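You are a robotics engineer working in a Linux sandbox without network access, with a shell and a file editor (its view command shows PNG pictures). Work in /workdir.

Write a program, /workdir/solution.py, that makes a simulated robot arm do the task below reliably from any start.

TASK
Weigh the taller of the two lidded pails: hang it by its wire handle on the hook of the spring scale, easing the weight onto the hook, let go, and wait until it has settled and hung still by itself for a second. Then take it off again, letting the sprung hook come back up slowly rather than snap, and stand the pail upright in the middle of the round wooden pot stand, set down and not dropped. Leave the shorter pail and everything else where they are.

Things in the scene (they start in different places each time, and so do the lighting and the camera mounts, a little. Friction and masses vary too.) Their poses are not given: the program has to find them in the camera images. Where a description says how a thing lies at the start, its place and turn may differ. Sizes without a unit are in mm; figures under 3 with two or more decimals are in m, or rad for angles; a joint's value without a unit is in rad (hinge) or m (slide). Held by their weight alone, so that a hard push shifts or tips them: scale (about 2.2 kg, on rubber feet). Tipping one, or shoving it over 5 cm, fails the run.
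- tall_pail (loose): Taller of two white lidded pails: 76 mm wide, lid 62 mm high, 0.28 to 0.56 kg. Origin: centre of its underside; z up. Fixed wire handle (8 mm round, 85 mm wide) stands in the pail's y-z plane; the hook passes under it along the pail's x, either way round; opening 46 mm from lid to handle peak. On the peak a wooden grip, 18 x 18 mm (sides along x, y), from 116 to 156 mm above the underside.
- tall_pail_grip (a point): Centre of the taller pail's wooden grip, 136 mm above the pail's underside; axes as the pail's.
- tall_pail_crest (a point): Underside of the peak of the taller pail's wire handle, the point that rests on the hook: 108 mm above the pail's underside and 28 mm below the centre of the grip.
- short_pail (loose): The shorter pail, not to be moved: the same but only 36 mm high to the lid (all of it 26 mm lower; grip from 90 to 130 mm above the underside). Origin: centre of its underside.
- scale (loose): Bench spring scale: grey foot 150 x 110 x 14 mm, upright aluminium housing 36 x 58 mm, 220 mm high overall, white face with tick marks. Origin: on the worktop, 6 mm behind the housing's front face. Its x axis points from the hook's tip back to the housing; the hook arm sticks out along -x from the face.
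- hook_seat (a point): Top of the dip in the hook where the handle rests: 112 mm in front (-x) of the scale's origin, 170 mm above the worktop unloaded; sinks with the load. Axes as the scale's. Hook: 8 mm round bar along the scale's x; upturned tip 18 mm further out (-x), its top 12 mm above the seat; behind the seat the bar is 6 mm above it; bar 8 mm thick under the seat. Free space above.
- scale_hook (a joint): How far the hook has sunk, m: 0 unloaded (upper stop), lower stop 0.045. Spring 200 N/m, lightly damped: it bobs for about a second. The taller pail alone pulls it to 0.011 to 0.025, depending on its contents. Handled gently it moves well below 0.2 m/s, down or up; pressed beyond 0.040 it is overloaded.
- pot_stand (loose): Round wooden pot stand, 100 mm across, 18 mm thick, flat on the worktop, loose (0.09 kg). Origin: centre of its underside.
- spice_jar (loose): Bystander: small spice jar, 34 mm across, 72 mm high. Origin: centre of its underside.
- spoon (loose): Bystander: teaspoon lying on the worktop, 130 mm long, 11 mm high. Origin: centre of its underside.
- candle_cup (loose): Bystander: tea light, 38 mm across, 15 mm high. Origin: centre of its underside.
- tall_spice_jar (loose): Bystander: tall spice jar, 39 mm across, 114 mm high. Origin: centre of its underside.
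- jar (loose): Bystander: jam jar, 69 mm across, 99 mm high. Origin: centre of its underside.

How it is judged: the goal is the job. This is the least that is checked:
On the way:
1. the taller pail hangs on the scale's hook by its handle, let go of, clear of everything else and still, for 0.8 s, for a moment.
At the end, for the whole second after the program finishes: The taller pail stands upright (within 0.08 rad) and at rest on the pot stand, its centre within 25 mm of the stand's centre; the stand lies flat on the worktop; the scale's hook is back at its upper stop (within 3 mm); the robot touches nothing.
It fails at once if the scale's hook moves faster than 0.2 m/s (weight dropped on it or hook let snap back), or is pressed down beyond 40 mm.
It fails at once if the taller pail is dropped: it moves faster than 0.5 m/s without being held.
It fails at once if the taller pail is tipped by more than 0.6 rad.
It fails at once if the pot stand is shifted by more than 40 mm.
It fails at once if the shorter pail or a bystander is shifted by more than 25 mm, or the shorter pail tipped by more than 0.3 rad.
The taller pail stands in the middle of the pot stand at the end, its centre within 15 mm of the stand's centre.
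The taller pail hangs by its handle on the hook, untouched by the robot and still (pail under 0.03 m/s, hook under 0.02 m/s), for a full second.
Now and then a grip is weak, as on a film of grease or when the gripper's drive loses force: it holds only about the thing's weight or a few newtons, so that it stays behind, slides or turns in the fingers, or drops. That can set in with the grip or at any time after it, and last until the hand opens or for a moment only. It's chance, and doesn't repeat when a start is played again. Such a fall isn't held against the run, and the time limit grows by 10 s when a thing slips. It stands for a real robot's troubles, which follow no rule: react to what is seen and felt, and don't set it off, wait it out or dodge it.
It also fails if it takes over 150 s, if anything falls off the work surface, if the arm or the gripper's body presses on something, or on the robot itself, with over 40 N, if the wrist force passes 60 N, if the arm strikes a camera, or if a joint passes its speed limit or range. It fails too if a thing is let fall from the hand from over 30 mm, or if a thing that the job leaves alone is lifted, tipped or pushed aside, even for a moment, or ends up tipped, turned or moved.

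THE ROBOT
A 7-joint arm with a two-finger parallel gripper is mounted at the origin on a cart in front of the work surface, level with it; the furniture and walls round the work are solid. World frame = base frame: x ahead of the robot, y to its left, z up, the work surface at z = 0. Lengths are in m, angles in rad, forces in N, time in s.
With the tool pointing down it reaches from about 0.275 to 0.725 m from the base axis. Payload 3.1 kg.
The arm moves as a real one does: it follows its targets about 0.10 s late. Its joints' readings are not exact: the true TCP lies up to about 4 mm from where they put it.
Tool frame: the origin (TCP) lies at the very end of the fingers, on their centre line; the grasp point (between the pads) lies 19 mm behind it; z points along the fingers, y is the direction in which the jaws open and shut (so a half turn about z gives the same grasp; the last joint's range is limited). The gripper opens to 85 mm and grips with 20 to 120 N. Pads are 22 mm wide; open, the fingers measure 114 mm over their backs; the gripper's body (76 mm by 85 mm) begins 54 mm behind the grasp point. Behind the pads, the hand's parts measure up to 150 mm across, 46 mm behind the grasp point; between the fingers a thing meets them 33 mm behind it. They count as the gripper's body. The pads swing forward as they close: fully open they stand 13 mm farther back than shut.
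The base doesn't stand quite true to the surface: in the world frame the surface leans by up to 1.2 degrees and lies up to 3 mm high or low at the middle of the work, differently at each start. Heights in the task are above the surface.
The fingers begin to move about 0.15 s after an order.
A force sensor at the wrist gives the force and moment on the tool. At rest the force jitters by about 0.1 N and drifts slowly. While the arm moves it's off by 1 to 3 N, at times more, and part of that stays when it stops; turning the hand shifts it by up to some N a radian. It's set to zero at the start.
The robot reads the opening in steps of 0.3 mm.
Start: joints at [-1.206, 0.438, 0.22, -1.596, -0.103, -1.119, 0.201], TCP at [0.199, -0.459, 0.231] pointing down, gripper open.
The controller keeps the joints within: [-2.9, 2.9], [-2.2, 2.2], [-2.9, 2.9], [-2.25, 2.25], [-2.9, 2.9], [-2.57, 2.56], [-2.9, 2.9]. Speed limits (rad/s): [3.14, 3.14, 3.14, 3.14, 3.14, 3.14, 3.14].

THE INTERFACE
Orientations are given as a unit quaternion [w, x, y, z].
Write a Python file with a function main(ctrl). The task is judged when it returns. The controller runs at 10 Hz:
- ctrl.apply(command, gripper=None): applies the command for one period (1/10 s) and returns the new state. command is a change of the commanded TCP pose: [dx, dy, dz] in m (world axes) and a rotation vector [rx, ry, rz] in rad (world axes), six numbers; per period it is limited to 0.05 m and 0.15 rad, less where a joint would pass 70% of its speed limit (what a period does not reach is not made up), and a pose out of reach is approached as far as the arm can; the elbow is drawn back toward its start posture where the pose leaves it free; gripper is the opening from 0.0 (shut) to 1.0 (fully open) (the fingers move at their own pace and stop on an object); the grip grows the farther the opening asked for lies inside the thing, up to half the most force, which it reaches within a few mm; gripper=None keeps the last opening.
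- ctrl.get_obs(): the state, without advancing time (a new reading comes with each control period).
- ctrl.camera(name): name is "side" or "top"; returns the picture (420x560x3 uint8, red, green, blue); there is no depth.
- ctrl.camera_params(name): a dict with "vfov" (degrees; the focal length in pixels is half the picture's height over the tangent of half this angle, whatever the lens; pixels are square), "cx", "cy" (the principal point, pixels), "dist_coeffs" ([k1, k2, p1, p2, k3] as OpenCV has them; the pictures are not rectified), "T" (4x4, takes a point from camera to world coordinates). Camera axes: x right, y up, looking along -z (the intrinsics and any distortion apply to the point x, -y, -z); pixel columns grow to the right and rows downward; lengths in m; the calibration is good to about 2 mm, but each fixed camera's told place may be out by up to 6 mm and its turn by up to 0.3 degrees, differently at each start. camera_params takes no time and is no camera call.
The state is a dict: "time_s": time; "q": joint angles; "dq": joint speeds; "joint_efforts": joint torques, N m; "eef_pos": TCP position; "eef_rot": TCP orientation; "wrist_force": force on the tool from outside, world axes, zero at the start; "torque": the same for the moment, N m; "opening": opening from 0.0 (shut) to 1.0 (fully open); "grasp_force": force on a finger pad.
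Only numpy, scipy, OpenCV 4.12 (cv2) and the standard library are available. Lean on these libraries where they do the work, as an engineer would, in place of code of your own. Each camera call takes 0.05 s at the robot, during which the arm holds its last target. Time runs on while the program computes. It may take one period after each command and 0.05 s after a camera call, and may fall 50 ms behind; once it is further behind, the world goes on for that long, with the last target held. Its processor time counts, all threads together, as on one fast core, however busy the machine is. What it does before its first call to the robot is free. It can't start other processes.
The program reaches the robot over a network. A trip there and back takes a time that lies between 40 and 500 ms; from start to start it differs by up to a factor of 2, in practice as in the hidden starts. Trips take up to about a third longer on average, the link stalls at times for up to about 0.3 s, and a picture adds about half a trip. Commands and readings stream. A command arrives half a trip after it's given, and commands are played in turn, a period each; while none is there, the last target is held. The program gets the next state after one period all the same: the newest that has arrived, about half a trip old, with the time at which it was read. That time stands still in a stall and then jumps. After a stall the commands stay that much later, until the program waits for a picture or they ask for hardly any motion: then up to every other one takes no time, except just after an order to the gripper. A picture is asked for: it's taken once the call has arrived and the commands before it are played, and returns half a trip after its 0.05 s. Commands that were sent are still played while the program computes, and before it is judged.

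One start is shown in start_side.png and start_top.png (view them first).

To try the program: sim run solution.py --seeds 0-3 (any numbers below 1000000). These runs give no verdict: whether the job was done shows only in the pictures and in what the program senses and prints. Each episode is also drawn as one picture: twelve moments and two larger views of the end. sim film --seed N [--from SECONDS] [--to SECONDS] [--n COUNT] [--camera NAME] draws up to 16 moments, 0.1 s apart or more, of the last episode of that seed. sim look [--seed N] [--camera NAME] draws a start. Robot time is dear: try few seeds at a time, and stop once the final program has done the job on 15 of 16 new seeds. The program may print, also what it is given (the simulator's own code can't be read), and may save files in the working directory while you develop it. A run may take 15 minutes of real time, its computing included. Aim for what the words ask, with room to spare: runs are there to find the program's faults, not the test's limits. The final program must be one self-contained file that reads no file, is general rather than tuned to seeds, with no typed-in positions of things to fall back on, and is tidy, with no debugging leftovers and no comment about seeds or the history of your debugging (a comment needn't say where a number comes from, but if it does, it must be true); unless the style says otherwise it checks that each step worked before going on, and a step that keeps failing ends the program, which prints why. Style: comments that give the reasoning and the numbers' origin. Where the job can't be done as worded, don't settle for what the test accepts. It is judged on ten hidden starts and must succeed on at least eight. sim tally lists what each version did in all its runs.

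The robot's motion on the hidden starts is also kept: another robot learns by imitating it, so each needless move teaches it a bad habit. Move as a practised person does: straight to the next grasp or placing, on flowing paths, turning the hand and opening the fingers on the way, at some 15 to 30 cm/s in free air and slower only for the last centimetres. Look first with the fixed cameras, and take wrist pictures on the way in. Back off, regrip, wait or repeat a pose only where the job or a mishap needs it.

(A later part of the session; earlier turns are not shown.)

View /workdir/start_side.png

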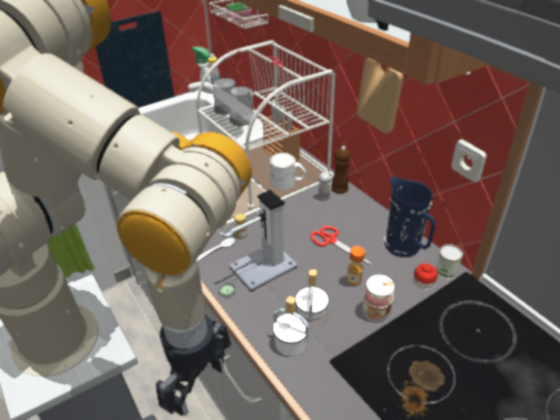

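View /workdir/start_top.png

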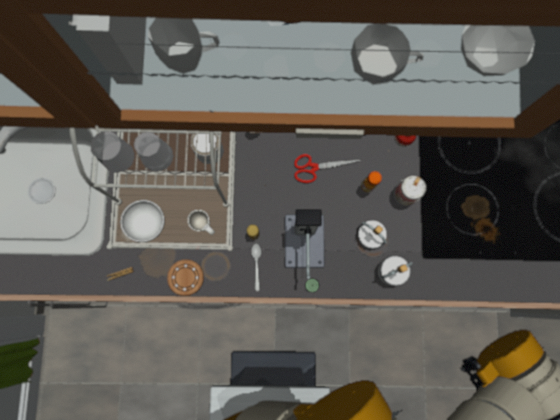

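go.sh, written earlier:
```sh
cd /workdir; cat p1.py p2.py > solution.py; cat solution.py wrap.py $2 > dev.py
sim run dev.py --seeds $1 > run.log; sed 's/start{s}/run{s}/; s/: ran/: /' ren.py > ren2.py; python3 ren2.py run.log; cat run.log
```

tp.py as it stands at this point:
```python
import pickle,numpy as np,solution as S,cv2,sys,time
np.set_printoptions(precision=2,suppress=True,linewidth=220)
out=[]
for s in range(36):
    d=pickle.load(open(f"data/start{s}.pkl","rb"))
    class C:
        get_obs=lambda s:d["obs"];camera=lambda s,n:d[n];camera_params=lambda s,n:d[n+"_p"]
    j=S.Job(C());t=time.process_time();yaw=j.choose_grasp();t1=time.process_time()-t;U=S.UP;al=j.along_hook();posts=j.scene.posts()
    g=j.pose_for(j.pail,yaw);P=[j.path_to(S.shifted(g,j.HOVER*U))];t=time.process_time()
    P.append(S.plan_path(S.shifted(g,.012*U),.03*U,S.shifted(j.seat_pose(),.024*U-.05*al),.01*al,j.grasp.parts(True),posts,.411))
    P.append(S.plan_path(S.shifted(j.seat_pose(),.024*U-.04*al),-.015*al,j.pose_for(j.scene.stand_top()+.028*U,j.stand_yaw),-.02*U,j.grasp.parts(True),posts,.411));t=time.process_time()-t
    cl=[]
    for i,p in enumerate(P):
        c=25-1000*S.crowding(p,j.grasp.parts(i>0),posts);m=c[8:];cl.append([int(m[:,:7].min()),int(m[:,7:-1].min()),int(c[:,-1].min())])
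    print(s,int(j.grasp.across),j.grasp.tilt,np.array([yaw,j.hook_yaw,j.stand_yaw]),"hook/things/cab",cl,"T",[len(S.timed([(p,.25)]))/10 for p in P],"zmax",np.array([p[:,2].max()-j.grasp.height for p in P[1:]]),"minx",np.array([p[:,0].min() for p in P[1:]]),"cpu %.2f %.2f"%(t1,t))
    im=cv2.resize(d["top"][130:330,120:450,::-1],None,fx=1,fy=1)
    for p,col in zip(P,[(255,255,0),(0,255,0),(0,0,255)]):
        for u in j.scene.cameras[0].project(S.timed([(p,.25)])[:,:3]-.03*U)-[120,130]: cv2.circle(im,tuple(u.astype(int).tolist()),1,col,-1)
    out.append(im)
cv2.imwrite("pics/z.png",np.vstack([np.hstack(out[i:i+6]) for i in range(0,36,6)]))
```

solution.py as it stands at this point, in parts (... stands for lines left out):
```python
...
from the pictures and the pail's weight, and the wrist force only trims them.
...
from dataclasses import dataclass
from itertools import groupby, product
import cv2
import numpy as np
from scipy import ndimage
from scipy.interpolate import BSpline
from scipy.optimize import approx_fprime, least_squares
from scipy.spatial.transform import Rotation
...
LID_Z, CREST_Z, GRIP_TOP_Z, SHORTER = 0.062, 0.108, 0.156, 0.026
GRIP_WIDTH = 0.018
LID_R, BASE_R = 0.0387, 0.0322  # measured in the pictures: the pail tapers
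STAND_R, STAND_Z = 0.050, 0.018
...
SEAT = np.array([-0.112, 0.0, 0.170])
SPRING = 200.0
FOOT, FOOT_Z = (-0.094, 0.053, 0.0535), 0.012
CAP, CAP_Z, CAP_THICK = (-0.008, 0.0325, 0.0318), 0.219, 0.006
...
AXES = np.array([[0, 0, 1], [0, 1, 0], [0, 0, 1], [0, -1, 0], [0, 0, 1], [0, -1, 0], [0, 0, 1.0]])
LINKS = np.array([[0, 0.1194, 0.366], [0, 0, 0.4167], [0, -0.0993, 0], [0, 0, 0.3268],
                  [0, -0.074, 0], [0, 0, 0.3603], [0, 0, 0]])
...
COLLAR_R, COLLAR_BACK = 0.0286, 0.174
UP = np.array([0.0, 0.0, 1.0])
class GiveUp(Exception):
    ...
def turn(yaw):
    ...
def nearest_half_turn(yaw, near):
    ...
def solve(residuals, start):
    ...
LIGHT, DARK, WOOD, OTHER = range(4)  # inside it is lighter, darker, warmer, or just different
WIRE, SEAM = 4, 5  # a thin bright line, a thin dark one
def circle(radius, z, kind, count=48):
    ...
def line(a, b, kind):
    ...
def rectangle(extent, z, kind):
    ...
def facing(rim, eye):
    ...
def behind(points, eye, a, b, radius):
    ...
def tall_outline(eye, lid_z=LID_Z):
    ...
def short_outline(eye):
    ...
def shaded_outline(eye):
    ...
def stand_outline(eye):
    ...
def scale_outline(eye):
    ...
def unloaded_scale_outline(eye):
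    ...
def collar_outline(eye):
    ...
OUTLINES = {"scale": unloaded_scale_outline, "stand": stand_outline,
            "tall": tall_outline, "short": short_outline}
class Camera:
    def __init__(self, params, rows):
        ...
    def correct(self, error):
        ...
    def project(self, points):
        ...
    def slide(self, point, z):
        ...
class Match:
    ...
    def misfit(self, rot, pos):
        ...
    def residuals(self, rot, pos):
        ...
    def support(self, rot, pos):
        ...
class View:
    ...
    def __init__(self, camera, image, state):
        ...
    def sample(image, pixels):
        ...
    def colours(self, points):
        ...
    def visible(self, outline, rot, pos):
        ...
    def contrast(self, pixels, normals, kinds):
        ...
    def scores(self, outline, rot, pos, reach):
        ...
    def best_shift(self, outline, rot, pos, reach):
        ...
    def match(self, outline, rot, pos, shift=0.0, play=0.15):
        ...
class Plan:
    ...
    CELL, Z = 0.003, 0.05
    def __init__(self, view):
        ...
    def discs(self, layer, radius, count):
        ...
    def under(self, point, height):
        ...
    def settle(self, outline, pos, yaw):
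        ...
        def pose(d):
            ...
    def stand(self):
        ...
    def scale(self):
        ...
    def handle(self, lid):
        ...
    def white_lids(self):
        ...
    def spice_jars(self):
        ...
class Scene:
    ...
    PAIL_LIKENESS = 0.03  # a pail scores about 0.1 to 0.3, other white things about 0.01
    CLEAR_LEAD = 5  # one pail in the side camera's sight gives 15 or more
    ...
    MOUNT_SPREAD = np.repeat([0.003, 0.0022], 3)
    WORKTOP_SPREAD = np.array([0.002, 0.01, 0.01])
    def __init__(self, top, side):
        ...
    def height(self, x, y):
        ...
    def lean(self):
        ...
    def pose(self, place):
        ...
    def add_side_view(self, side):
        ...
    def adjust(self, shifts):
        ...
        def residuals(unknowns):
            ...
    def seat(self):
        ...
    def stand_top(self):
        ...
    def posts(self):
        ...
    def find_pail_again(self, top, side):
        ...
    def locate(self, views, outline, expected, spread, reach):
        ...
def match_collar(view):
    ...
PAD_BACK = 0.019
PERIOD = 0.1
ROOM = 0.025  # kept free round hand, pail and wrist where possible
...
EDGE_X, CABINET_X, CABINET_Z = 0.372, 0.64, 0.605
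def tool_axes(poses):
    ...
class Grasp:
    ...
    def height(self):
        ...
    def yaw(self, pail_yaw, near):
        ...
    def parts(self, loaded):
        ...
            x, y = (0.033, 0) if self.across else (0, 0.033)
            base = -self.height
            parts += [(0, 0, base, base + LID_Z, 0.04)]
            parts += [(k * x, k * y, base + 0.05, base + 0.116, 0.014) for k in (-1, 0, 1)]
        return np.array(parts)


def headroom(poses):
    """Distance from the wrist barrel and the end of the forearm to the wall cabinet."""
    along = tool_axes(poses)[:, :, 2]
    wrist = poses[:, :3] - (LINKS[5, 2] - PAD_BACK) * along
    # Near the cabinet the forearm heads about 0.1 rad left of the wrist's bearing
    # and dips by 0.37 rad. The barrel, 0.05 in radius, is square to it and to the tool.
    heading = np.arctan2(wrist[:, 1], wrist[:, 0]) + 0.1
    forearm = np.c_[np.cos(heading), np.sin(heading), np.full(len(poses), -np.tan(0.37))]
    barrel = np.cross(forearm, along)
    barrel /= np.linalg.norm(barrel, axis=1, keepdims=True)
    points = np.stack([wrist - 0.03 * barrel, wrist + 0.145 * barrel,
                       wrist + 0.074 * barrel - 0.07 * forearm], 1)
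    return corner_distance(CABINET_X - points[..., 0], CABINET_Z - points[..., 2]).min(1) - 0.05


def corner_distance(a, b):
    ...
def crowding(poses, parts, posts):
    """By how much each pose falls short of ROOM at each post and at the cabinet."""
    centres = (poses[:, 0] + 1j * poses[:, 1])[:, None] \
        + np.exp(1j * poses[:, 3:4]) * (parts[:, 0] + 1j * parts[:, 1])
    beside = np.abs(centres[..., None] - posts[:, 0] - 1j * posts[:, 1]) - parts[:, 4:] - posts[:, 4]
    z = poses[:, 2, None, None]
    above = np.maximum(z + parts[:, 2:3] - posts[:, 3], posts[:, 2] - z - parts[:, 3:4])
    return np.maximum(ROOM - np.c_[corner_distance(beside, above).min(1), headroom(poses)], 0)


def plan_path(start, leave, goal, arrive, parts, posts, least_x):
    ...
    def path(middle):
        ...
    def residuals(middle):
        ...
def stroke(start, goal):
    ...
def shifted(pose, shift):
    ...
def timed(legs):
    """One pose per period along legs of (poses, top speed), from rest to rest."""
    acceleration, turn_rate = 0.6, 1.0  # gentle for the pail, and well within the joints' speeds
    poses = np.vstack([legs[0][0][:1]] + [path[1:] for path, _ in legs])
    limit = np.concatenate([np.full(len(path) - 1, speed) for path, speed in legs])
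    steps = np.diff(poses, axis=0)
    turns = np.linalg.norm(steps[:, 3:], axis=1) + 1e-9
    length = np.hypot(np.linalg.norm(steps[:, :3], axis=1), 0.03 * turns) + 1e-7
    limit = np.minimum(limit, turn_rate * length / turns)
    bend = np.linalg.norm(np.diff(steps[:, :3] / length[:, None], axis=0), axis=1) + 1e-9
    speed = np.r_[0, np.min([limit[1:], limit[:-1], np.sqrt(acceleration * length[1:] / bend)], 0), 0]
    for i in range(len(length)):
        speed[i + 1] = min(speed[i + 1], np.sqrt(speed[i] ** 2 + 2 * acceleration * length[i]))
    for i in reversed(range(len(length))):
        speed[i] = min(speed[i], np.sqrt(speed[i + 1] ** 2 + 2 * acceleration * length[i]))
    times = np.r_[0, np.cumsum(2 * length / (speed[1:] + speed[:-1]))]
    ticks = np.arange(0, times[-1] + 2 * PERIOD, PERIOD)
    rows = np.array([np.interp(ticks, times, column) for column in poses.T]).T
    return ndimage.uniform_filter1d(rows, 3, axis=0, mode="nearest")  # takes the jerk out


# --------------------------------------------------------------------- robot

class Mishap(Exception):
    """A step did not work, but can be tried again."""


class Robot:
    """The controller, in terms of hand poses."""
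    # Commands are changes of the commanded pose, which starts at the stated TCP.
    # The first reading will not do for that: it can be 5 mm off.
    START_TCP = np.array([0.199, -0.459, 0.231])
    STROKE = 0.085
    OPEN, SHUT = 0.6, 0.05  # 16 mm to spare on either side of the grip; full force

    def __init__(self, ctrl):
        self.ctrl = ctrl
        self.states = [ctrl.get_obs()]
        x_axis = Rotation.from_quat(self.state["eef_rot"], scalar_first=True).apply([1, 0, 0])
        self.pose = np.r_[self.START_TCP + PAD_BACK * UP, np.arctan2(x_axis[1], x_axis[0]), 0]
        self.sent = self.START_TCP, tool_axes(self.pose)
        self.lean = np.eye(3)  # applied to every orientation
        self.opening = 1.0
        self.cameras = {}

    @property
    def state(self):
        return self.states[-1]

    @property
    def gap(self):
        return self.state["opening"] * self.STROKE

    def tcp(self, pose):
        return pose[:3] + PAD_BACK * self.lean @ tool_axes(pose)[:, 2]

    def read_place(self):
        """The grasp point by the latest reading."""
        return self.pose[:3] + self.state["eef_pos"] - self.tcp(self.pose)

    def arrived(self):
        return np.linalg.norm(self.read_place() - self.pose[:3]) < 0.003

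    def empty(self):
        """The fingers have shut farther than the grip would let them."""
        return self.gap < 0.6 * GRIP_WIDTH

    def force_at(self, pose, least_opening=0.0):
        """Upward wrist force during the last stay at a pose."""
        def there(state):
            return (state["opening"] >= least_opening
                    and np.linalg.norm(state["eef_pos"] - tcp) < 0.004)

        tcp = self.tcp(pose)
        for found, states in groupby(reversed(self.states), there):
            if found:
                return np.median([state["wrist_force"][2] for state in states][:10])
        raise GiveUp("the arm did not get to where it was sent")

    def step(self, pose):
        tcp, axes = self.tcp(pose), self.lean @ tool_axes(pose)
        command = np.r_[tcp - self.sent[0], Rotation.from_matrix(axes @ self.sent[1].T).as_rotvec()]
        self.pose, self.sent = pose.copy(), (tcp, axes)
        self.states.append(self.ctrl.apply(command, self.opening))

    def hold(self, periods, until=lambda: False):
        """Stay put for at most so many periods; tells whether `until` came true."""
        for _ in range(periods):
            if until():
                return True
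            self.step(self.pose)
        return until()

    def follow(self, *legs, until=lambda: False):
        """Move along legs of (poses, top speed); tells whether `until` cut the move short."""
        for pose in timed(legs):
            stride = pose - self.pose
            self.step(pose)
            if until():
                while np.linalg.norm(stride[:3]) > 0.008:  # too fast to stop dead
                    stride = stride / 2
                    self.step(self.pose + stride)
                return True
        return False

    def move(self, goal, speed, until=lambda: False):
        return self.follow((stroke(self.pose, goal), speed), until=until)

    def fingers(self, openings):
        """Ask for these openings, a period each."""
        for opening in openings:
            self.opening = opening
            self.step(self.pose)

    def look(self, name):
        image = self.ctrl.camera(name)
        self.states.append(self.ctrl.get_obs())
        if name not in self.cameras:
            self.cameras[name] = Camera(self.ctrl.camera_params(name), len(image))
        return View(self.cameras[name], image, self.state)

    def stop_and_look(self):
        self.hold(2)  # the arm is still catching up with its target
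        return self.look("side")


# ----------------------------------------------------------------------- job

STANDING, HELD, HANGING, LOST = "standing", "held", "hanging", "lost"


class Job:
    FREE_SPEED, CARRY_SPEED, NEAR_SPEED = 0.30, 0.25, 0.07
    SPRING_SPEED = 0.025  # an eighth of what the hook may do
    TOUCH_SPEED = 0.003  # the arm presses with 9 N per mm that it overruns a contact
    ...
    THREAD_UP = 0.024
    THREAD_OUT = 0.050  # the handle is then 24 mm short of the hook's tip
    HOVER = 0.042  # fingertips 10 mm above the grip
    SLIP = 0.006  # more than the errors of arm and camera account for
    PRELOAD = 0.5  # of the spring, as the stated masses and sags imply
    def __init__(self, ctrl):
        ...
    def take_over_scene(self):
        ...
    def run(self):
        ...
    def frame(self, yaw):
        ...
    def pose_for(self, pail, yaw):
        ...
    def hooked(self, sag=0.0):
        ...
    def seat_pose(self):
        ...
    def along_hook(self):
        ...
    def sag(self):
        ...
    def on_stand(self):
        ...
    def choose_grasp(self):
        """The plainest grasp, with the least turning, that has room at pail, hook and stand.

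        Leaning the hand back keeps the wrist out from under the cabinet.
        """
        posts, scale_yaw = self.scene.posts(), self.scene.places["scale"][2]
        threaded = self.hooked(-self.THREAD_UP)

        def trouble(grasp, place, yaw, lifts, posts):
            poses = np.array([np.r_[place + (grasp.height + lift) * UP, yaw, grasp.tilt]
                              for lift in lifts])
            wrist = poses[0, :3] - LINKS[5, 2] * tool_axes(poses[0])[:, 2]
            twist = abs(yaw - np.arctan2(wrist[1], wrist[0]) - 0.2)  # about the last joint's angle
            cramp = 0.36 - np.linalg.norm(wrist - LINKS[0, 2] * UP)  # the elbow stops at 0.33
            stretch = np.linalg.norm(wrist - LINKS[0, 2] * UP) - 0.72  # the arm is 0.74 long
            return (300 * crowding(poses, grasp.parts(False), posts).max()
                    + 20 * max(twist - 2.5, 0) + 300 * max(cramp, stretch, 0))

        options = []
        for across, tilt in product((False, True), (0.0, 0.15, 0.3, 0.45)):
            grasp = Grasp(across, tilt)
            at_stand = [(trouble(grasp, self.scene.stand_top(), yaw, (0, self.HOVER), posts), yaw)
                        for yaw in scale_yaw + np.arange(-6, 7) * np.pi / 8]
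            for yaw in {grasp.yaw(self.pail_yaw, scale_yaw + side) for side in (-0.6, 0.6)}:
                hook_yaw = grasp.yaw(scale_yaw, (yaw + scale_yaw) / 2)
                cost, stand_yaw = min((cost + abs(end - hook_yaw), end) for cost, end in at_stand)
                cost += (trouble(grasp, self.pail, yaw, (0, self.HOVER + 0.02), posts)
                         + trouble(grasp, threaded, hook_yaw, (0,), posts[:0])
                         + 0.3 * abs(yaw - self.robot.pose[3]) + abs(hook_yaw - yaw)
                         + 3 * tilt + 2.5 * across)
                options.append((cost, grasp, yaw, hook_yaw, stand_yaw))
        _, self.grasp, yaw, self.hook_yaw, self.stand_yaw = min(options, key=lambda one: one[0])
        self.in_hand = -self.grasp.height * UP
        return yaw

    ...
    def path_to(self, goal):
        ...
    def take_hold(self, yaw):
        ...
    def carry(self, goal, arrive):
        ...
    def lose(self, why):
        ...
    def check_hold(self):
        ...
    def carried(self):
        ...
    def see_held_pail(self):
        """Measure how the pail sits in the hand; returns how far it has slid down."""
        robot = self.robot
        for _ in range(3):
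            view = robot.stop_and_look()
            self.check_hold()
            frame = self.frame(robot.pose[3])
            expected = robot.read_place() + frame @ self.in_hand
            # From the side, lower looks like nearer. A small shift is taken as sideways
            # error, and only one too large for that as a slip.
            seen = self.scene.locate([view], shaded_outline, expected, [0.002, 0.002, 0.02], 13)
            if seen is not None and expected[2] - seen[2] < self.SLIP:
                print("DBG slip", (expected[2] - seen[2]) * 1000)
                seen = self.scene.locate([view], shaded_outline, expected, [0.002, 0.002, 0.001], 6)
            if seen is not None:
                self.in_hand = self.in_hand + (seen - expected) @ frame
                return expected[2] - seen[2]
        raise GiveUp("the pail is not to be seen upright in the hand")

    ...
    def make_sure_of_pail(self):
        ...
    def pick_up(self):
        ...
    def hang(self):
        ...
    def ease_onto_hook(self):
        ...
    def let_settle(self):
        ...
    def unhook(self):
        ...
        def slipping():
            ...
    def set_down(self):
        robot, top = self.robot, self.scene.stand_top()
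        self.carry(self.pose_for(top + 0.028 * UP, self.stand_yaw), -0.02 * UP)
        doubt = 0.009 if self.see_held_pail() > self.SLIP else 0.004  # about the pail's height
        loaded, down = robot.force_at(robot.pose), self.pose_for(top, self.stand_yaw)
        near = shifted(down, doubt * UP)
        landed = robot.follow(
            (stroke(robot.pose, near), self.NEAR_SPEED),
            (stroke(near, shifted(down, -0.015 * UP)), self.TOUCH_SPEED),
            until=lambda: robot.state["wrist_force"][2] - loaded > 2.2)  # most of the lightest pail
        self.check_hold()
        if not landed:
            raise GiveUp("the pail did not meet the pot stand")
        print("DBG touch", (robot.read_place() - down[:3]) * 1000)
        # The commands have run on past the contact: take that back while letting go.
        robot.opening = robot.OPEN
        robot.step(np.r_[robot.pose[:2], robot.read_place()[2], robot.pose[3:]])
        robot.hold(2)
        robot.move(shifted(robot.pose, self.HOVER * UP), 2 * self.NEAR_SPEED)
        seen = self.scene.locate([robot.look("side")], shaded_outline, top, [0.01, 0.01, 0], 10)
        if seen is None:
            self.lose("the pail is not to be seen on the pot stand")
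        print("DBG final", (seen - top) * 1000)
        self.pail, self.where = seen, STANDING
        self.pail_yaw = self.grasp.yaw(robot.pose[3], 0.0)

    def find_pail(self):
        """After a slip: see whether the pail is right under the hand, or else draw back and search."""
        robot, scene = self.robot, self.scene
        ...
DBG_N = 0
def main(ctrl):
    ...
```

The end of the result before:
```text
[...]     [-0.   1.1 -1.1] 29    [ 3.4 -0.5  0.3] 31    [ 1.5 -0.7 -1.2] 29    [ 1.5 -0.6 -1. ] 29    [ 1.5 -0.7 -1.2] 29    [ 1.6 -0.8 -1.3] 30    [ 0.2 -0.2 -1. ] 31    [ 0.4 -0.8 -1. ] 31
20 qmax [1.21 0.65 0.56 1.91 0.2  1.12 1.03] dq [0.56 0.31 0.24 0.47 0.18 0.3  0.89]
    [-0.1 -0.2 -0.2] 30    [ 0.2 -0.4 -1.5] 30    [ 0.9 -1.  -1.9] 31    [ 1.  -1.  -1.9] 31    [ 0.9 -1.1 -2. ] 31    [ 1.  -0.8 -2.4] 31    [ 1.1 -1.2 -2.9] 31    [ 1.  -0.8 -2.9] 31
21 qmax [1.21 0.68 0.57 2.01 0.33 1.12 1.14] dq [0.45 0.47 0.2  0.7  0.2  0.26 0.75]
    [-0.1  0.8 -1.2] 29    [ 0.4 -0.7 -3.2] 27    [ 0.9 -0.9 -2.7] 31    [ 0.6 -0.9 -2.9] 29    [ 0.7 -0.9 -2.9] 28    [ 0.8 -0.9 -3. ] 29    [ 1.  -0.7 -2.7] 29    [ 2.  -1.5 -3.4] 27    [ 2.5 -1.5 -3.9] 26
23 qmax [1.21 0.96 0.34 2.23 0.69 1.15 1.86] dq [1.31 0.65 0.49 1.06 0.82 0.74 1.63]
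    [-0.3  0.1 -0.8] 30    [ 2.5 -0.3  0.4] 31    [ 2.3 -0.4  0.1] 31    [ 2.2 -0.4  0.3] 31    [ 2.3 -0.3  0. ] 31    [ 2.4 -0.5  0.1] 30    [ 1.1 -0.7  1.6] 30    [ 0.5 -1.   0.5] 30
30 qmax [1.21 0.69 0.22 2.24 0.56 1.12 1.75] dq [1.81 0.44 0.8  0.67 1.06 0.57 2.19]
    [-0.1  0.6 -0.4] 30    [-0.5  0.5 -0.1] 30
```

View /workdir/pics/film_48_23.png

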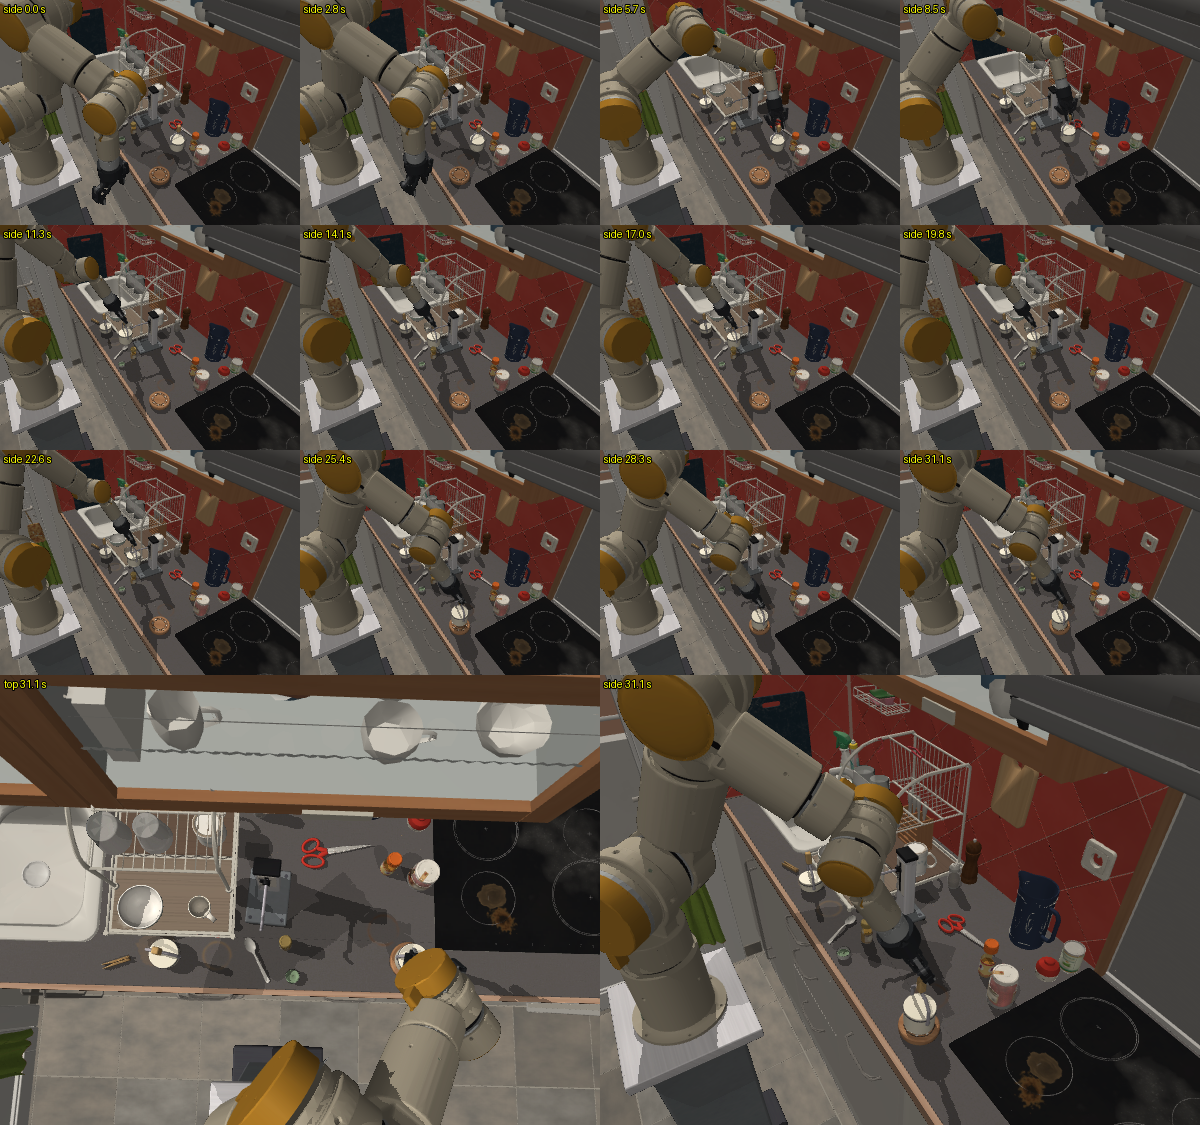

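```bash
cd /workdir; python3 - <<'E'
import pickle,numpy as np
for s in (0,1,2,3,5,10,20,21,23):
    L=pickle.load(open(f"data/run{s}.pkl","rb"))["log"]
    F=np.array([o["grasp_force"] for o in L]);up=np.flatnonzero((F[1:]>40)&(F[:-1]<=40));dn=np.flatnonzero((F[1:]<40)&(F[:-1]>=40))
    f=lambda a,b:" ".join("%.2f:%.3f/%.0f"%(o["time_s"]%1,o["opening"],o["grasp_force"]) for o in L[a:b])
    print(s,f(up[1]-2,up[1]+3),"|",f(dn[0]-1,dn[0]+5))
    i=max(range(len(L)),key=lambda i:L[i]["wrist_force"][2]);print("     ",[round(float(o["wrist_force"][2])) for o in L[i-9:i+3]])
E
```

```text
0 0.52:0.261/0 0.60:0.261/0 0.75:0.213/2 0.85:0.201/58 0.94:0.201/58 | 0.80:0.201/64 0.92:0.204/56 0.03:0.213/0 0.13:0.222/0 0.19:0.225/0 0.32:0.246/0
      [-5, -5, -5, -2, 3, 9, 12, 14, 14, 23, 2, -1]
1 0.83:0.321/0 0.92:0.261/0 0.02:0.210/1 0.12:0.201/58 0.23:0.201/58 | 0.67:0.201/59 0.76:0.204/51 0.88:0.213/4 0.97:0.225/0 0.06:0.237/0 0.18:0.249/0
      [-4, -4, -4, -4, 2, 6, 12, 15, 20, 22, -1, 1]
2 0.97:0.324/0 0.97:0.324/0 0.21:0.210/2 0.33:0.201/59 0.40:0.201/58 | 0.11:0.201/59 0.23:0.201/59 0.37:0.210/8 0.47:0.222/0 0.52:0.225/0 0.67:0.243/0
      [-4, -4, -4, -4, -2, 1, 7, 10, 15, 19, 17, -1]
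3 0.10:0.324/0 0.18:0.270/0 0.28:0.213/0 0.39:0.195/60 0.46:0.195/60 | 0.93:0.198/61 0.04:0.198/61 0.16:0.204/29 0.21:0.210/5 0.32:0.222/0 0.43:0.234/0
      [-5, -5, -5, -5, -2, 4, 9, 15, 20, 23, 23, -1]
5 0.14:0.321/0 0.27:0.243/0 0.35:0.210/2 0.45:0.201/58 0.57:0.201/59 | 0.46:0.201/59 0.57:0.204/43 0.66:0.213/0 0.75:0.225/0 0.85:0.237/0 0.96:0.249/0
      [-4, -4, -4, 2, 2, 5, 9, 11, 13, 14, 1, 1]
10 0.97:0.345/0 0.06:0.279/0 0.11:0.261/0 0.27:0.198/61 0.37:0.198/60 | 0.43:0.198/59 0.52:0.198/59 0.69:0.210/19 0.77:0.219/3 0.88:0.231/0 0.99:0.246/0
      [-6, -5, -5, -4, -2, 2, 6, 9, 11, 14, 12, 0]
20 0.58:0.321/0 0.72:0.264/0 0.80:0.216/0 0.90:0.198/60 0.98:0.198/60 | 0.54:0.198/60 0.69:0.201/49 0.78:0.210/5 0.90:0.222/0 0.97:0.234/0 0.97:0.600/0
      [-3, -3, -3, -1, -1, 0, 4, 10, 13, 16, 14, 0]
21 0.76:0.321/0 0.85:0.261/0 0.95:0.210/1 0.06:0.201/59 0.13:0.201/59 | 0.23:0.204/46 0.28:0.204/45 0.44:0.225/0 0.56:0.237/0 0.65:0.249/0 0.56:0.600/0
      [-3, -3, -3, -3, -1, 2, 5, 8, 12, 15, 13, 0]
23 0.76:0.321/0 0.86:0.261/0 0.91:0.216/1 0.02:0.201/59 0.15:0.201/59 | 0.93:0.201/59 0.03:0.204/43 0.10:0.213/3 0.19:0.222/0 0.28:0.234/0 0.32:0.600/0
      [-4, -4, -4, 1, 8, 13, 18, 22, 24, 32, 30, -1]
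```

```bash
cd /workdir; python3 - <<'E'
s=open("p2.py").read()
def rep(a,b):
    global s
    assert a in s,a
    s=s.replace(a,b)
rep('''def headroom(poses):
    """Distance from the wrist barrel and the end of the forearm to the wall cabinet."""
    along = tool_axes(poses)[:, :, 2]
    wrist = poses[:, :3] - (LINKS[5, 2] - PAD_BACK) * along
''','''def wrists(poses):
    """The wrist's place at each pose, and the direction from there to the fingertips."""
    along = tool_axes(poses)[:, :, 2]
    return poses[:, :3] - (LINKS[5, 2] - PAD_BACK) * along, along


def arm_room(poses):
    """How far the wrist is from the wall cabinet and from the two ends of its reach."""
    wrist, along = wrists(poses)
''')
rep('''    return corner_distance(CABINET_X - points[..., 0], CABINET_Z - points[..., 2]).min(1) - 0.05
''','''    cabinet = corner_distance(CABINET_X - points[..., 0], CABINET_Z - points[..., 2]).min(1) - 0.05
    # Shoulder to wrist is 0.34 with the elbow at its stop, and 0.74 with it straight.
    reach = np.linalg.norm(wrist - LINKS[0, 2] * UP, axis=1)
    return np.c_[cabinet, reach - 0.34, 0.74 - reach]
''')
rep("headroom(poses)]","arm_room(poses)]");rep("at each post and at the cabinet","at each post and at each of the arm's limits")
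rep('''    limit = np.minimum(limit, turn_rate * length / turns)
''','''    # Close to the base, several joints spin at up to twice the rate at which the wrist goes round it.
    wrist, _ = wrists(poses)
    swings = np.abs(np.diff(np.arctan2(wrist[:, 1], wrist[:, 0])))
    limit = np.minimum(limit, turn_rate * length / np.hypot(turns, 1.5 * swings))
''')
rep("acceleration, turn_rate = 0.6, 1.0","acceleration, turn_rate = 0.6, 1.1")
a=s.index("            wrist = poses[0, :3] - LINKS");b=s.index("        options = []")
s=s[:a]+'''            x, y, _ = wrists(poses)[0][0]
            twist = abs(yaw - np.arctan2(y, x) - 0.2) + grasp.tilt  # bounds the last joint's angle
            return 300 * crowding(poses, grasp.parts(False), posts).max() + 20 * max(twist - 2.5, 0)

'''+s[b:]
rep("                         + trouble(grasp, threaded, hook_yaw, (0,), posts[:0])\n","                         + sum(trouble(grasp, at, hook_yaw, (0,), posts[:0]) for at in threading)\n")
rep("threaded = self.hooked(-self.THREAD_UP)","threading = [self.hooked(-self.THREAD_UP) - out * self.along_hook()\n                     for out in (0, self.THREAD_OUT)]")
rep("(0.0, 0.15, 0.3, 0.45)","(0.0, 0.1, 0.2, 0.3, 0.4)")
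rep('''        return self.look("side")

''','''        view = self.look("side")
        if not self.arrived() and np.abs(self.state["dq"]).max() < 0.02:
            # At rest off its target: the controller has cut a command short.
            self.pose = np.r_[self.read_place(), self.pose[3:]]
            self.sent = (self.state["eef_pos"],
                         Rotation.from_quat(self.state["eef_rot"], scalar_first=True).as_matrix())
        return view

''')
rep("TOUCH_SPEED = 0.003  # the arm presses with 9 N per mm that it overruns a contact","TOUCH_SPEED = 0.0022  # the arm presses with 10 to 15 N per mm that it overruns a contact")
a=s.index("            if seen is not None and expected[2]");b=s.index('        raise GiveUp("the pail is not to be seen upright in')
s=s[:a]+'''            if seen is None:
                continue
            slid = expected[2] - seen[2]
            print("DBG slip", slid * 1000)
            if slid < self.SLIP:
                seen = view.camera.slide(seen, expected[2] - 0.2 * slid)
            self.in_hand = self.in_hand + (seen - expected) @ frame
            return slid
'''+s[b:]
rep("        doubt = 0.009 if self.see_held_pail() > self.SLIP else 0.004  # about the pail's height\n","        # The contact is predicted to within about 2.5 mm, less well if the pail may have slid.\n        doubt = np.clip(self.see_held_pail() + 0.003, 0.0045, 0.009)\n")
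rep("robot.read_place()[2], robot.pose[3:]]","robot.read_place()[2] + 0.0005, robot.pose[3:]]")
open("p2.py","w").write(s)
s=open("tp.py").read()
s=s.replace("int(m[:,7:-1].min()),int(c[:,-1].min())]","int(m[:,7:-3].min()),int(c[:,-3].min()),int(c[:,-2:].min())]")
s=s.replace("    print(s,int(j","    q=d['obs']['q'].copy();Q=[q];cab=1\n    for p in P:\n        for po in S.timed([(p,.3 if p is P[0] else .25)]):\n            q,c=ik(q,po,d['obs']['q']);Q.append(q);cab=min(cab,c)\n        Q.append(Q[-1]*np.nan)\n    Q=np.array(Q)\n    print(s,int(j")
s=s.replace('"zmax",np.array([p[:,2].max()-j.grasp.height for p in P[1:]]),"minx",np.array([p[:,0].min() for p in P[1:]])','"q4,6min,7 %.2f %.2f %.2f dq %.2f cab %d"%(np.nanmax(abs(Q[:,3])),np.nanmin(abs(Q[:,5])),np.nanmax(abs(Q[:,6])),10*np.nanmax(abs(np.diff(Q,axis=0))),cab*1e3)')
s=s.replace("out=[]\n",'''out=[]
def ik(q,po,q0):
    A=S.tool_axes(po)@np.diag([-1,-1,1]);p=po[:3]+.019*A[:,2]
    for it in range(4):
        r=np.eye(3);J=[np.zeros(3)];W=[]
        for a,x,l in zip(S.AXES,q,S.LINKS): W.append(r@a);r=r@cv2.Rodrigues(a*x)[0];J.append(J[-1]+r@l)
        M=np.array([np.r_[np.cross(w,J[-1]-o),w] for w,o in zip(W,J)]).T;I=np.linalg.pinv(M)
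        q=q+I@np.r_[p-J[-1],cv2.Rodrigues(A@r.T)[0].ravel()]+(it==0)*.03*(np.eye(7)-I@M)@((q0-q)*[0,0,1,0,0,0,0])
    b=(J[4]-J[5])/.074;X=np.vstack([np.linspace(J[5]-.03*b,J[5]+.145*b,5),np.linspace(J[3],J[4],12)])
    return q,S.corner_distance(.64-X[:,0],.605-X[:,2]).min()-.05
''')
open("tp.py","w").write(s)
E
cat p1.py p2.py > solution.py; OMP_NUM_THREADS=1 python3 tp.py
```

```text
0 0 0.0 [ 1.15 -0.2  -0.2 ] hook/things/cab [[25, 25, 25, 25], [14, 25, 25, 25], [15, 25, 25, 25]] T [3.5, 2.3, 2.0] q4,6min,7 1.89 0.92 1.09 dq 1.16 cab 87 cpu 0.04 0.15
1 0 0.0 [0.87 0.52 0.52] hook/things/cab [[25, 25, 25, 25], [12, 23, 25, 25], [18, 25, 25, 25]] T [4.5, 2.6, 1.5] q4,6min,7 2.22 0.86 0.72 dq 0.61 cab 93 cpu 0.03 0.18
2 0 0.0 [-0.37 -0.77 -0.77] hook/things/cab [[25, 25, 25, 25], [12, 24, 25, 25], [22, 25, 25, 25]] T [2.1, 2.0, 2.2] q4,6min,7 1.97 0.90 1.64 dq 0.82 cab 95 cpu 0.03 0.18
3 1 0.3 [-0.74 -1.79 -1.4 ] hook/things/cab [[25, 25, 25, 25], [14, 23, 25, 25], [17, 25, 25, 25]] T [2.8, 2.4, 1.7] q4,6min,7 1.94 0.79 2.32 dq 1.12 cab 35 cpu 0.04 0.17
4 0 0.0 [0.03 0.   0.  ] hook/things/cab [[25, 25, 25, 25], [12, 25, 25, 25], [16, 25, 25, 25]] T [3.8, 1.8, 1.6] q4,6min,7 2.16 0.87 0.90 dq 0.65 cab 85 cpu 0.03 0.21
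5 0 0.2 [-1.59 -0.48 -0.48] hook/things/cab [[25, 25, 25, 25], [13, 25, 25, 25], [15, 24, 25, 25]] T [2.3, 2.3, 2.4] q4,6min,7 2.28 0.60 1.57 dq 1.29 cab 33 cpu 0.04 0.18
6 0 0.0 [-0.29  0.2   0.2 ] hook/things/cab [[25, 25, 25, 25], [12, 25, 25, 25], [16, 25, 25, 25]] T [4.0, 2.3, 1.4] q4,6min,7 2.16 0.88 1.32 dq 1.16 cab 99 cpu 0.03 0.16
7 0 0.1 [-0.27 -0.1  -0.1 ] hook/things/cab [[25, 25, 25, 25], [14, 24, 25, 25], [17, 25, 25, 25]] T [2.3, 2.2, 2.1] q4,6min,7 2.04 0.79 1.15 dq 0.73 cab 63 cpu 0.03 0.18
8 0 0.0 [-0.75 -0.3  -0.3 ] hook/things/cab [[25, 25, 25, 25], [14, 25, 25, 25], [13, 23, 25, 25]] T [3.4, 1.5, 2.3] q4,6min,7 2.15 0.82 1.54 dq 1.32 cab 81 cpu 0.04 0.13
9 0 0.0 [0.53 0.14 0.14] hook/things/cab [[25, 25, 25, 25], [12, 25, 25, 25], [17, 25, 25, 25]] T [4.3, 2.4, 1.2] q4,6min,7 2.19 0.87 0.55 dq 0.61 cab 82 cpu 0.03 0.12
10 1 0.4 [-0.7  -1.73 -0.95] hook/things/cab [[25, 25, 25, 25], [12, 23, 25, 25], [16, 25, 25, 25]] T [2.9, 2.4, 2.1] q4,6min,7 1.89 0.63 2.31 dq 1.11 cab 48 cpu 0.04 0.19
11 0 0.2 [-0.65 -0.49 -0.49] hook/things/cab [[25, 25, 25, 25], [14, 24, 25, 22], [16, 25, 25, 25]] T [2.7, 2.4, 2.0] q4,6min,7 2.28 0.59 0.78 dq 0.75 cab 43 cpu 0.04 0.22
12 0 0.1 [-1.03 -0.26 -0.26] hook/things/cab [[25, 25, 25, 25], [14, 25, 25, 25], [17, 25, 25, 25]] T [3.7, 2.1, 2.1] q4,6min,7 2.26 0.72 2.16 dq 1.52 cab 73 cpu 0.03 0.17
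13 0 0.0 [-0.53  0.2   0.2 ] hook/things/cab [[25, 25, 25, 25], [13, 25, 25, 25], [19, 25, 25, 25]] T [3.9, 2.3, 1.3] q4,6min,7 2.20 0.86 1.58 dq 1.35 cab 100 cpu 0.03 0.13
14 0 0.0 [1.19 0.19 0.19] hook/things/cab [[25, 25, 25, 25], [14, 25, 25, 25], [16, 25, 25, 25]] T [3.3, 2.1, 2.2] q4,6min,7 1.82 0.95 1.40 dq 1.15 cab 88 cpu 0.04 0.10
15 0 0.2 [-1.09 -0.43 -0.43] hook/things/cab [[25, 25, 25, 25], [14, 24, 25, 25], [17, 24, 25, 25]] T [2.3, 1.9, 2.3] q4,6min,7 2.23 0.60 1.16 dq 0.89 cab 35 cpu 0.03 0.20
16 0 0.0 [-0.75  0.21  0.21] hook/things/cab [[25, 25, 25, 25], [14, 25, 25, 25], [18, 25, 25, 25]] T [3.3, 2.0, 1.6] q4,6min,7 2.12 0.83 1.49 dq 1.34 cab 132 cpu 0.03 0.13
17 0 0.1 [-0.69  0.05  0.05] hook/things/cab [[25, 25, 25, 25], [14, 25, 25, 25], [17, 25, 25, 25]] T [2.3, 2.0, 1.6] q4,6min,7 2.01 0.81 0.50 dq 0.94 cab 61 cpu 0.03 0.18
18 0 0.1 [-1.63  0.25  0.25] hook/things/cab [[25, 25, 25, 25], [14, 25, 25, 25], [18, 25, 25, 25]] T [2.4, 2.8, 2.3] q4,6min,7 2.10 0.77 1.44 dq 1.24 cab 39 cpu 0.03 0.15
19 0 0.0 [ 0.01 -0.29 -0.29] hook/things/cab [[25, 25, 25, 25], [14, 25, 25, 25], [17, 25, 25, 25]] T [4.0, 2.2, 1.6] q4,6min,7 2.24 0.85 1.08 dq 0.67 cab 133 cpu 0.03 0.13
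20 0 0.1 [0.45 0.43 0.43] hook/things/cab [[25, 25, 25, 25], [14, 24, 25, 25], [13, 24, 25, 25]] T [2.5, 2.2, 1.9] q4,6min,7 1.96 0.76 0.91 dq 0.91 cab 72 cpu 0.04 0.15
21 1 0.0 [0.88 1.03 1.03] hook/things/cab [[25, 25, 25, 25], [12, 25, 25, 25], [23, 25, 25, 25]] T [3.1, 1.9, 2.3] q4,6min,7 2.13 0.87 1.06 dq 0.78 cab 104 cpu 0.03 0.12
22 0 0.3 [-0.31 -0.31 -0.31] hook/things/cab [[25, 25, 25, 25], [14, 25, 25, 25], [17, 25, 25, 25]] T [2.3, 1.3, 1.7] q4,6min,7 2.08 0.37 0.43 dq 0.74 cab 101 cpu 0.03 0.18
23 0 0.4 [-1.57 -0.08 -0.08] hook/things/cab [[25, 25, 24, 25], [12, 16, 25, 25], [17, 22, 25, 25]] T [2.8, 2.7, 2.4] q4,6min,7 2.29 0.39 1.79 dq 1.44 cab 24 cpu 0.03 0.22
24 0 0.0 [-0.09 -0.09 -0.09] hook/things/cab [[25, 25, 25, 25], [14, 25, 25, 25], [16, 21, 24, 25]] T [3.6, 1.9, 2.1] q4,6min,7 2.17 0.85 0.96 dq 0.68 cab 45 cpu 0.04 0.19
25 0 0.0 [-1.57 -0.06 -0.06] hook/things/cab [[25, 25, 25, 25], [11, 25, 25, 25], [19, 25, 25, 25]] T [2.4, 2.5, 1.7] q4,6min,7 1.94 0.92 1.45 dq 1.12 cab 52 cpu 0.03 0.13
26 0 0.1 [-0.83 -0.05 -0.05] hook/things/cab [[25, 25, 25, 25], [14, 25, 25, 25], [17, 25, 25, 25]] T [2.5, 2.0, 1.8] q4,6min,7 2.14 0.75 0.79 dq 1.20 cab 62 cpu 0.03 0.19
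27 0 0.0 [-0.49 -0.62 -0.62] hook/things/cab [[25, 25, 25, 25], [14, 25, 25, 25], [16, 25, 25, 25]] T [3.9, 2.3, 1.6] q4,6min,7 2.15 0.88 1.48 dq 0.62 cab 99 cpu 0.04 0.19
28 0 0.1 [-0.71  0.02  0.02] hook/things/cab [[25, 25, 25, 25], [14, 25, 25, 25], [18, 24, 25, 25]] T [2.5, 1.7, 2.1] q4,6min,7 2.09 0.79 0.96 dq 1.11 cab 66 cpu 0.03 0.17
29 0 0.2 [-1.25 -0.37 -0.37] hook/things/cab [[25, 25, 25, 25], [14, 24, 25, 25], [18, 25, 25, 25]] T [2.6, 2.1, 2.0] q4,6min,7 2.15 0.62 1.38 dq 1.01 cab 36 cpu 0.03 0.21
30 0 0.3 [-0.49  0.26  0.26] hook/things/cab [[25, 25, 25, 24], [14, 24, 25, 24], [14, 22, 25, 25]] T [4.1, 3.0, 2.3] q4,6min,7 2.38 0.43 2.01 dq 1.86 cab 70 cpu 0.03 0.29
31 0 0.0 [-0.15 -0.02 -0.02] hook/things/cab [[25, 25, 25, 25], [15, 25, 25, 25], [18, 25, 25, 25]] T [2.4, 1.6, 1.9] q4,6min,7 1.82 0.96 0.76 dq 0.56 cab 70 cpu 0.04 0.14
32 0 0.0 [-0.77 -0.32 -0.32] hook/things/cab [[25, 25, 25, 25], [14, 25, 25, 25], [18, 25, 25, 25]] T [2.3, 1.9, 2.1] q4,6min,7 2.06 0.88 1.30 dq 0.67 cab 87 cpu 0.04 0.16
33 0 0.1 [-2.01 -0.09 -0.09] hook/things/cab [[25, 25, 25, 25], [12, 25, 25, 25], [15, 25, 25, 25]] T [2.5, 2.8, 1.8] q4,6min,7 2.09 0.75 1.88 dq 1.32 cab 33 cpu 0.04 0.18
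34 0 0.2 [-1.71 -0.15 -0.15] hook/things/cab [[25, 25, 25, 25], [14, 25, 25, 17], [13, 25, 25, 21]] T [2.3, 2.7, 2.3] q4,6min,7 2.33 0.60 1.64 dq 1.33 cab 61 cpu 0.04 0.24
35 0 0.0 [-0.49 -0.16 -0.16] hook/things/cab [[25, 25, 25, 25], [13, 25, 25, 25], [11, 23, 25, 25]] T [3.8, 2.1, 2.2] q4,6min,7 2.21 0.85 1.53 dq 1.08 cab 82 cpu 0.04 0.18
```

```bash
cd /workdir; python3 - <<'E'
s=open("p2.py").read()
a=s.index("    # Close to the base, several");b=s.index("    bend = np.linalg")
s=s[:a]+'''    # The last joint also has to undo the wrist's swing round the base, and more if the hand leans.
    wrist, _ = wrists(poses)
    swings = np.diff(np.arctan2(wrist[:, 1], wrist[:, 0])) * (1 + 2 * poses[1:, 4])
    limit = np.minimum(limit, turn_rate * length / np.maximum(turns, np.abs(swings - steps[:, 3])))
'''+s[b:]
s=s.replace("turn_rate = 0.6, 1.1","turn_rate = 0.6, 1.2")
open("p2.py","w").write(s)
E
cat p1.py p2.py > solution.py; OMP_NUM_THREADS=1 python3 tp.py | grep -o "dq [0-9.]*" | sort | tail -3
cat > f.sh <<'E'
grep -v -E "^[0-9]+ run|unhook in|let_settle|ease_onto|printed:|^ +0\.[0-9]+$|see_held|DBG hang"
E
bash go.sh 30 | bash f.sh; bash go.sh 34 | bash f.sh;  bash go.sh 40-45 | bash f.sh
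```

```text
dq 1.35
dq 1.39
dq 1.46
seed 30: ran (32.8 s, 0.9 s of it while the program computed)
  peaks (forces smoothed over 0.04 s; joint_speed as a share of its limit): {'wrist_N': 16.23, 'joint_speed': 0.55}
      1.0-  7.9 pick_up in_hand [-0.  0. -0.] W 2.54
    DBG slip 4.564899268698033
    DBG W 3.08373757819574 3.077446878262929
    DBG hook z 1.17021916715568
    DBG slip 1.865305919542648
    DBG slip 0.5092549005684954
    DBG touch [ 0.1  -0.05 -0.92]
    DBG final [-0.24 -0.18  0.  ]
     22.0- 31.3 set_down in_hand [-5.4  -2.75 -2.15] W 3.08
    The pail is weighed and stands on the pot stand.
seed 30 drawn, picture: /workdir/pics/film_50_30.png
seed 34: ran (35.85 s, 0.81 s of it while the program computed)
  peaks (forces smoothed over 0.04 s; joint_speed as a share of its limit): {'wrist_N': 19.05, 'joint_speed': 0.45}
      1.4-  7.4 pick_up in_hand [-0.  0.  0.] W 3.09
    DBG slip 6.594583729992581
    DBG W 3.19860958285608 3.3038338307637716
    DBG hook z -3.642032120578384
    DBG slip 3.9252132591253015
    DBG slip -0.45720265399726984
    DBG touch [ 0.22 -0.02 -3.14]
    DBG final [-1.89 -3.87  0.  ]
     23.0- 34.3 set_down in_hand [ 1.56 -3.88 -0.69] W 3.3
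    The pail is weighed and stands on the pot stand.
seed 34 drawn, picture: /workdir/pics/film_51_34.png
seed 40: ran (30.37 s, 0.76 s of it while the program computed)
  peaks (forces smoothed over 0.04 s; joint_speed as a share of its limit): {'wrist_N': 8.48, 'joint_speed': 0.37}
      0.9-  7.1 pick_up in_hand [-0.  0.  0.] W 3.02
    DBG slip -1.0466770446871942
    DBG W 3.544076700102422 3.363907148695176
    DBG hook z 2.3195257681616828
    DBG slip 2.7628378450144933
    DBG slip 0.7513867386384279
    DBG touch [-0.16  0.11 -0.48]
    DBG final [ 1.06 -0.74  0.  ]
     20.4- 28.9 set_down in_hand [ 1.46 -3.74 -1.66] W 3.36
    The pail is weighed and stands on the pot stand.
seed 41: ran (30.11 s, 0.75 s of it while the program computed)
  peaks (forces smoothed over 0.04 s; joint_speed as a share of its limit): {'wrist_N': 10.83, 'joint_speed': 0.24}
      0.9-  6.9 pick_up in_hand [-0.  0. -0.] W 4.14
    DBG slip 2.7635028914237276
    DBG W 4.963798155114677 5.091975628256313
    DBG hook z -0.4602463829443057
    DBG slip 4.544490799285775
    DBG slip -0.7914936331591058
    DBG touch [-0.4   0.01 -0.3 ]
    DBG final [ 0.21 -1.29  0.  ]
     21.1- 28.7 set_down in_hand [ 0.98 -3.01 -0.42] W 5.09
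    The pail is weighed and stands on the pot stand.
seed 42: ran (31.43 s, 0.85 s of it while the program computed)
  peaks (forces smoothed over 0.04 s; joint_speed as a share of its limit): {'wrist_N': 9.96, 'joint_speed': 0.39}
      0.9-  7.6 pick_up in_hand [-0.  0. -0.] W 3.85
    DBG slip 2.250885273779077
    DBG W 4.001575579214618 3.9942798238021684
    DBG hook z 0.43515264340075743
    DBG slip 1.5048541000566713
    DBG slip -2.1930269882672326
    DBG touch [-0.17  0.1   0.02]
    DBG final [-2.45 -1.84  0.  ]
     21.8- 30.0 set_down in_hand [ 0.43 -0.82 -0.56] W 3.99
    The pail is weighed and stands on the pot stand.
seed 43: ran (31.35 s, 0.88 s of it while the program computed)
  peaks (forces smoothed over 0.04 s; joint_speed as a share of its limit): {'wrist_N': 12.4, 'joint_speed': 0.38}
      0.9-  7.3 pick_up in_hand [-0.  0.  0.] W 3.48
    DBG slip 2.6584275583717565
    DBG W 4.007394657793871 3.7987595731408894
    DBG hook z 2.44739277920027
    DBG slip 1.9727942868194293
    DBG slip 0.5548321843614965
    DBG touch [-0.23  0.19 -0.03]
    DBG final [ 0.47 -0.97  0.  ]
     21.9- 29.9 set_down in_hand [-3.24 -2.52 -4.31] W 3.8
    The pail is weighed and stands on the pot stand.
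seed 44: ran (36.83 s, 0.8 s of it while the program computed)
  peaks (forces smoothed over 0.04 s; joint_speed as a share of its limit): {'wrist_N': 15.49, 'joint_speed': 0.3}
      1.3-  7.3 pick_up in_hand [-0.  0.  0.] W 4.48
    DBG slip 9.794136962840469
    DBG W 4.661493483941259 4.699798278912478
    DBG hook z -4.33105693948009
    DBG slip 4.0842457345802305
    DBG slip -1.077642504378404
    DBG touch [-0.15  0.21 -2.25]
    DBG final [-1.15 -3.89  0.  ]
     25.9- 35.3 set_down in_hand [ 1.51 -4.53 -0.71] W 4.7
    The pail is weighed and stands on the pot stand.
seed 45: ran (33.59 s, 0.72 s of it while the program computed)
  peaks (forces smoothed over 0.04 s; joint_speed as a share of its limit): {'wrist_N': 20.28, 'joint_speed': 0.38}
      1.6-  8.5 pick_up in_hand [ 0.  0. -0.] W 2.17
    DBG slip -0.5131537254835089
    DBG W 2.8410379799035805 2.959779954377062
    DBG hook z 3.2460413684537186
    DBG slip -0.698349304960641
    DBG slip -1.2435714309764687
    DBG touch [-0.23  0.17  0.54]
    DBG final [-1.77 -0.68  0.  ]
     23.7- 32.0 set_down in_hand [-0.93  0.33 -2.75] W 2.96
    The pail is weighed and stands on the pot stand.
seed 40 drawn, picture: /workdir/pics/film_57_40.png
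seed 41 drawn, picture: /workdir/pics/film_57_41.png
seed 42 drawn, picture: /workdir/pics/film_57_42.png
seed 43 drawn, picture: /workdir/pics/film_57_43.png
seed 44 drawn, picture: /workdir/pics/film_57_44.png
seed 45 drawn, picture: /workdir/pics/film_57_45.png
```

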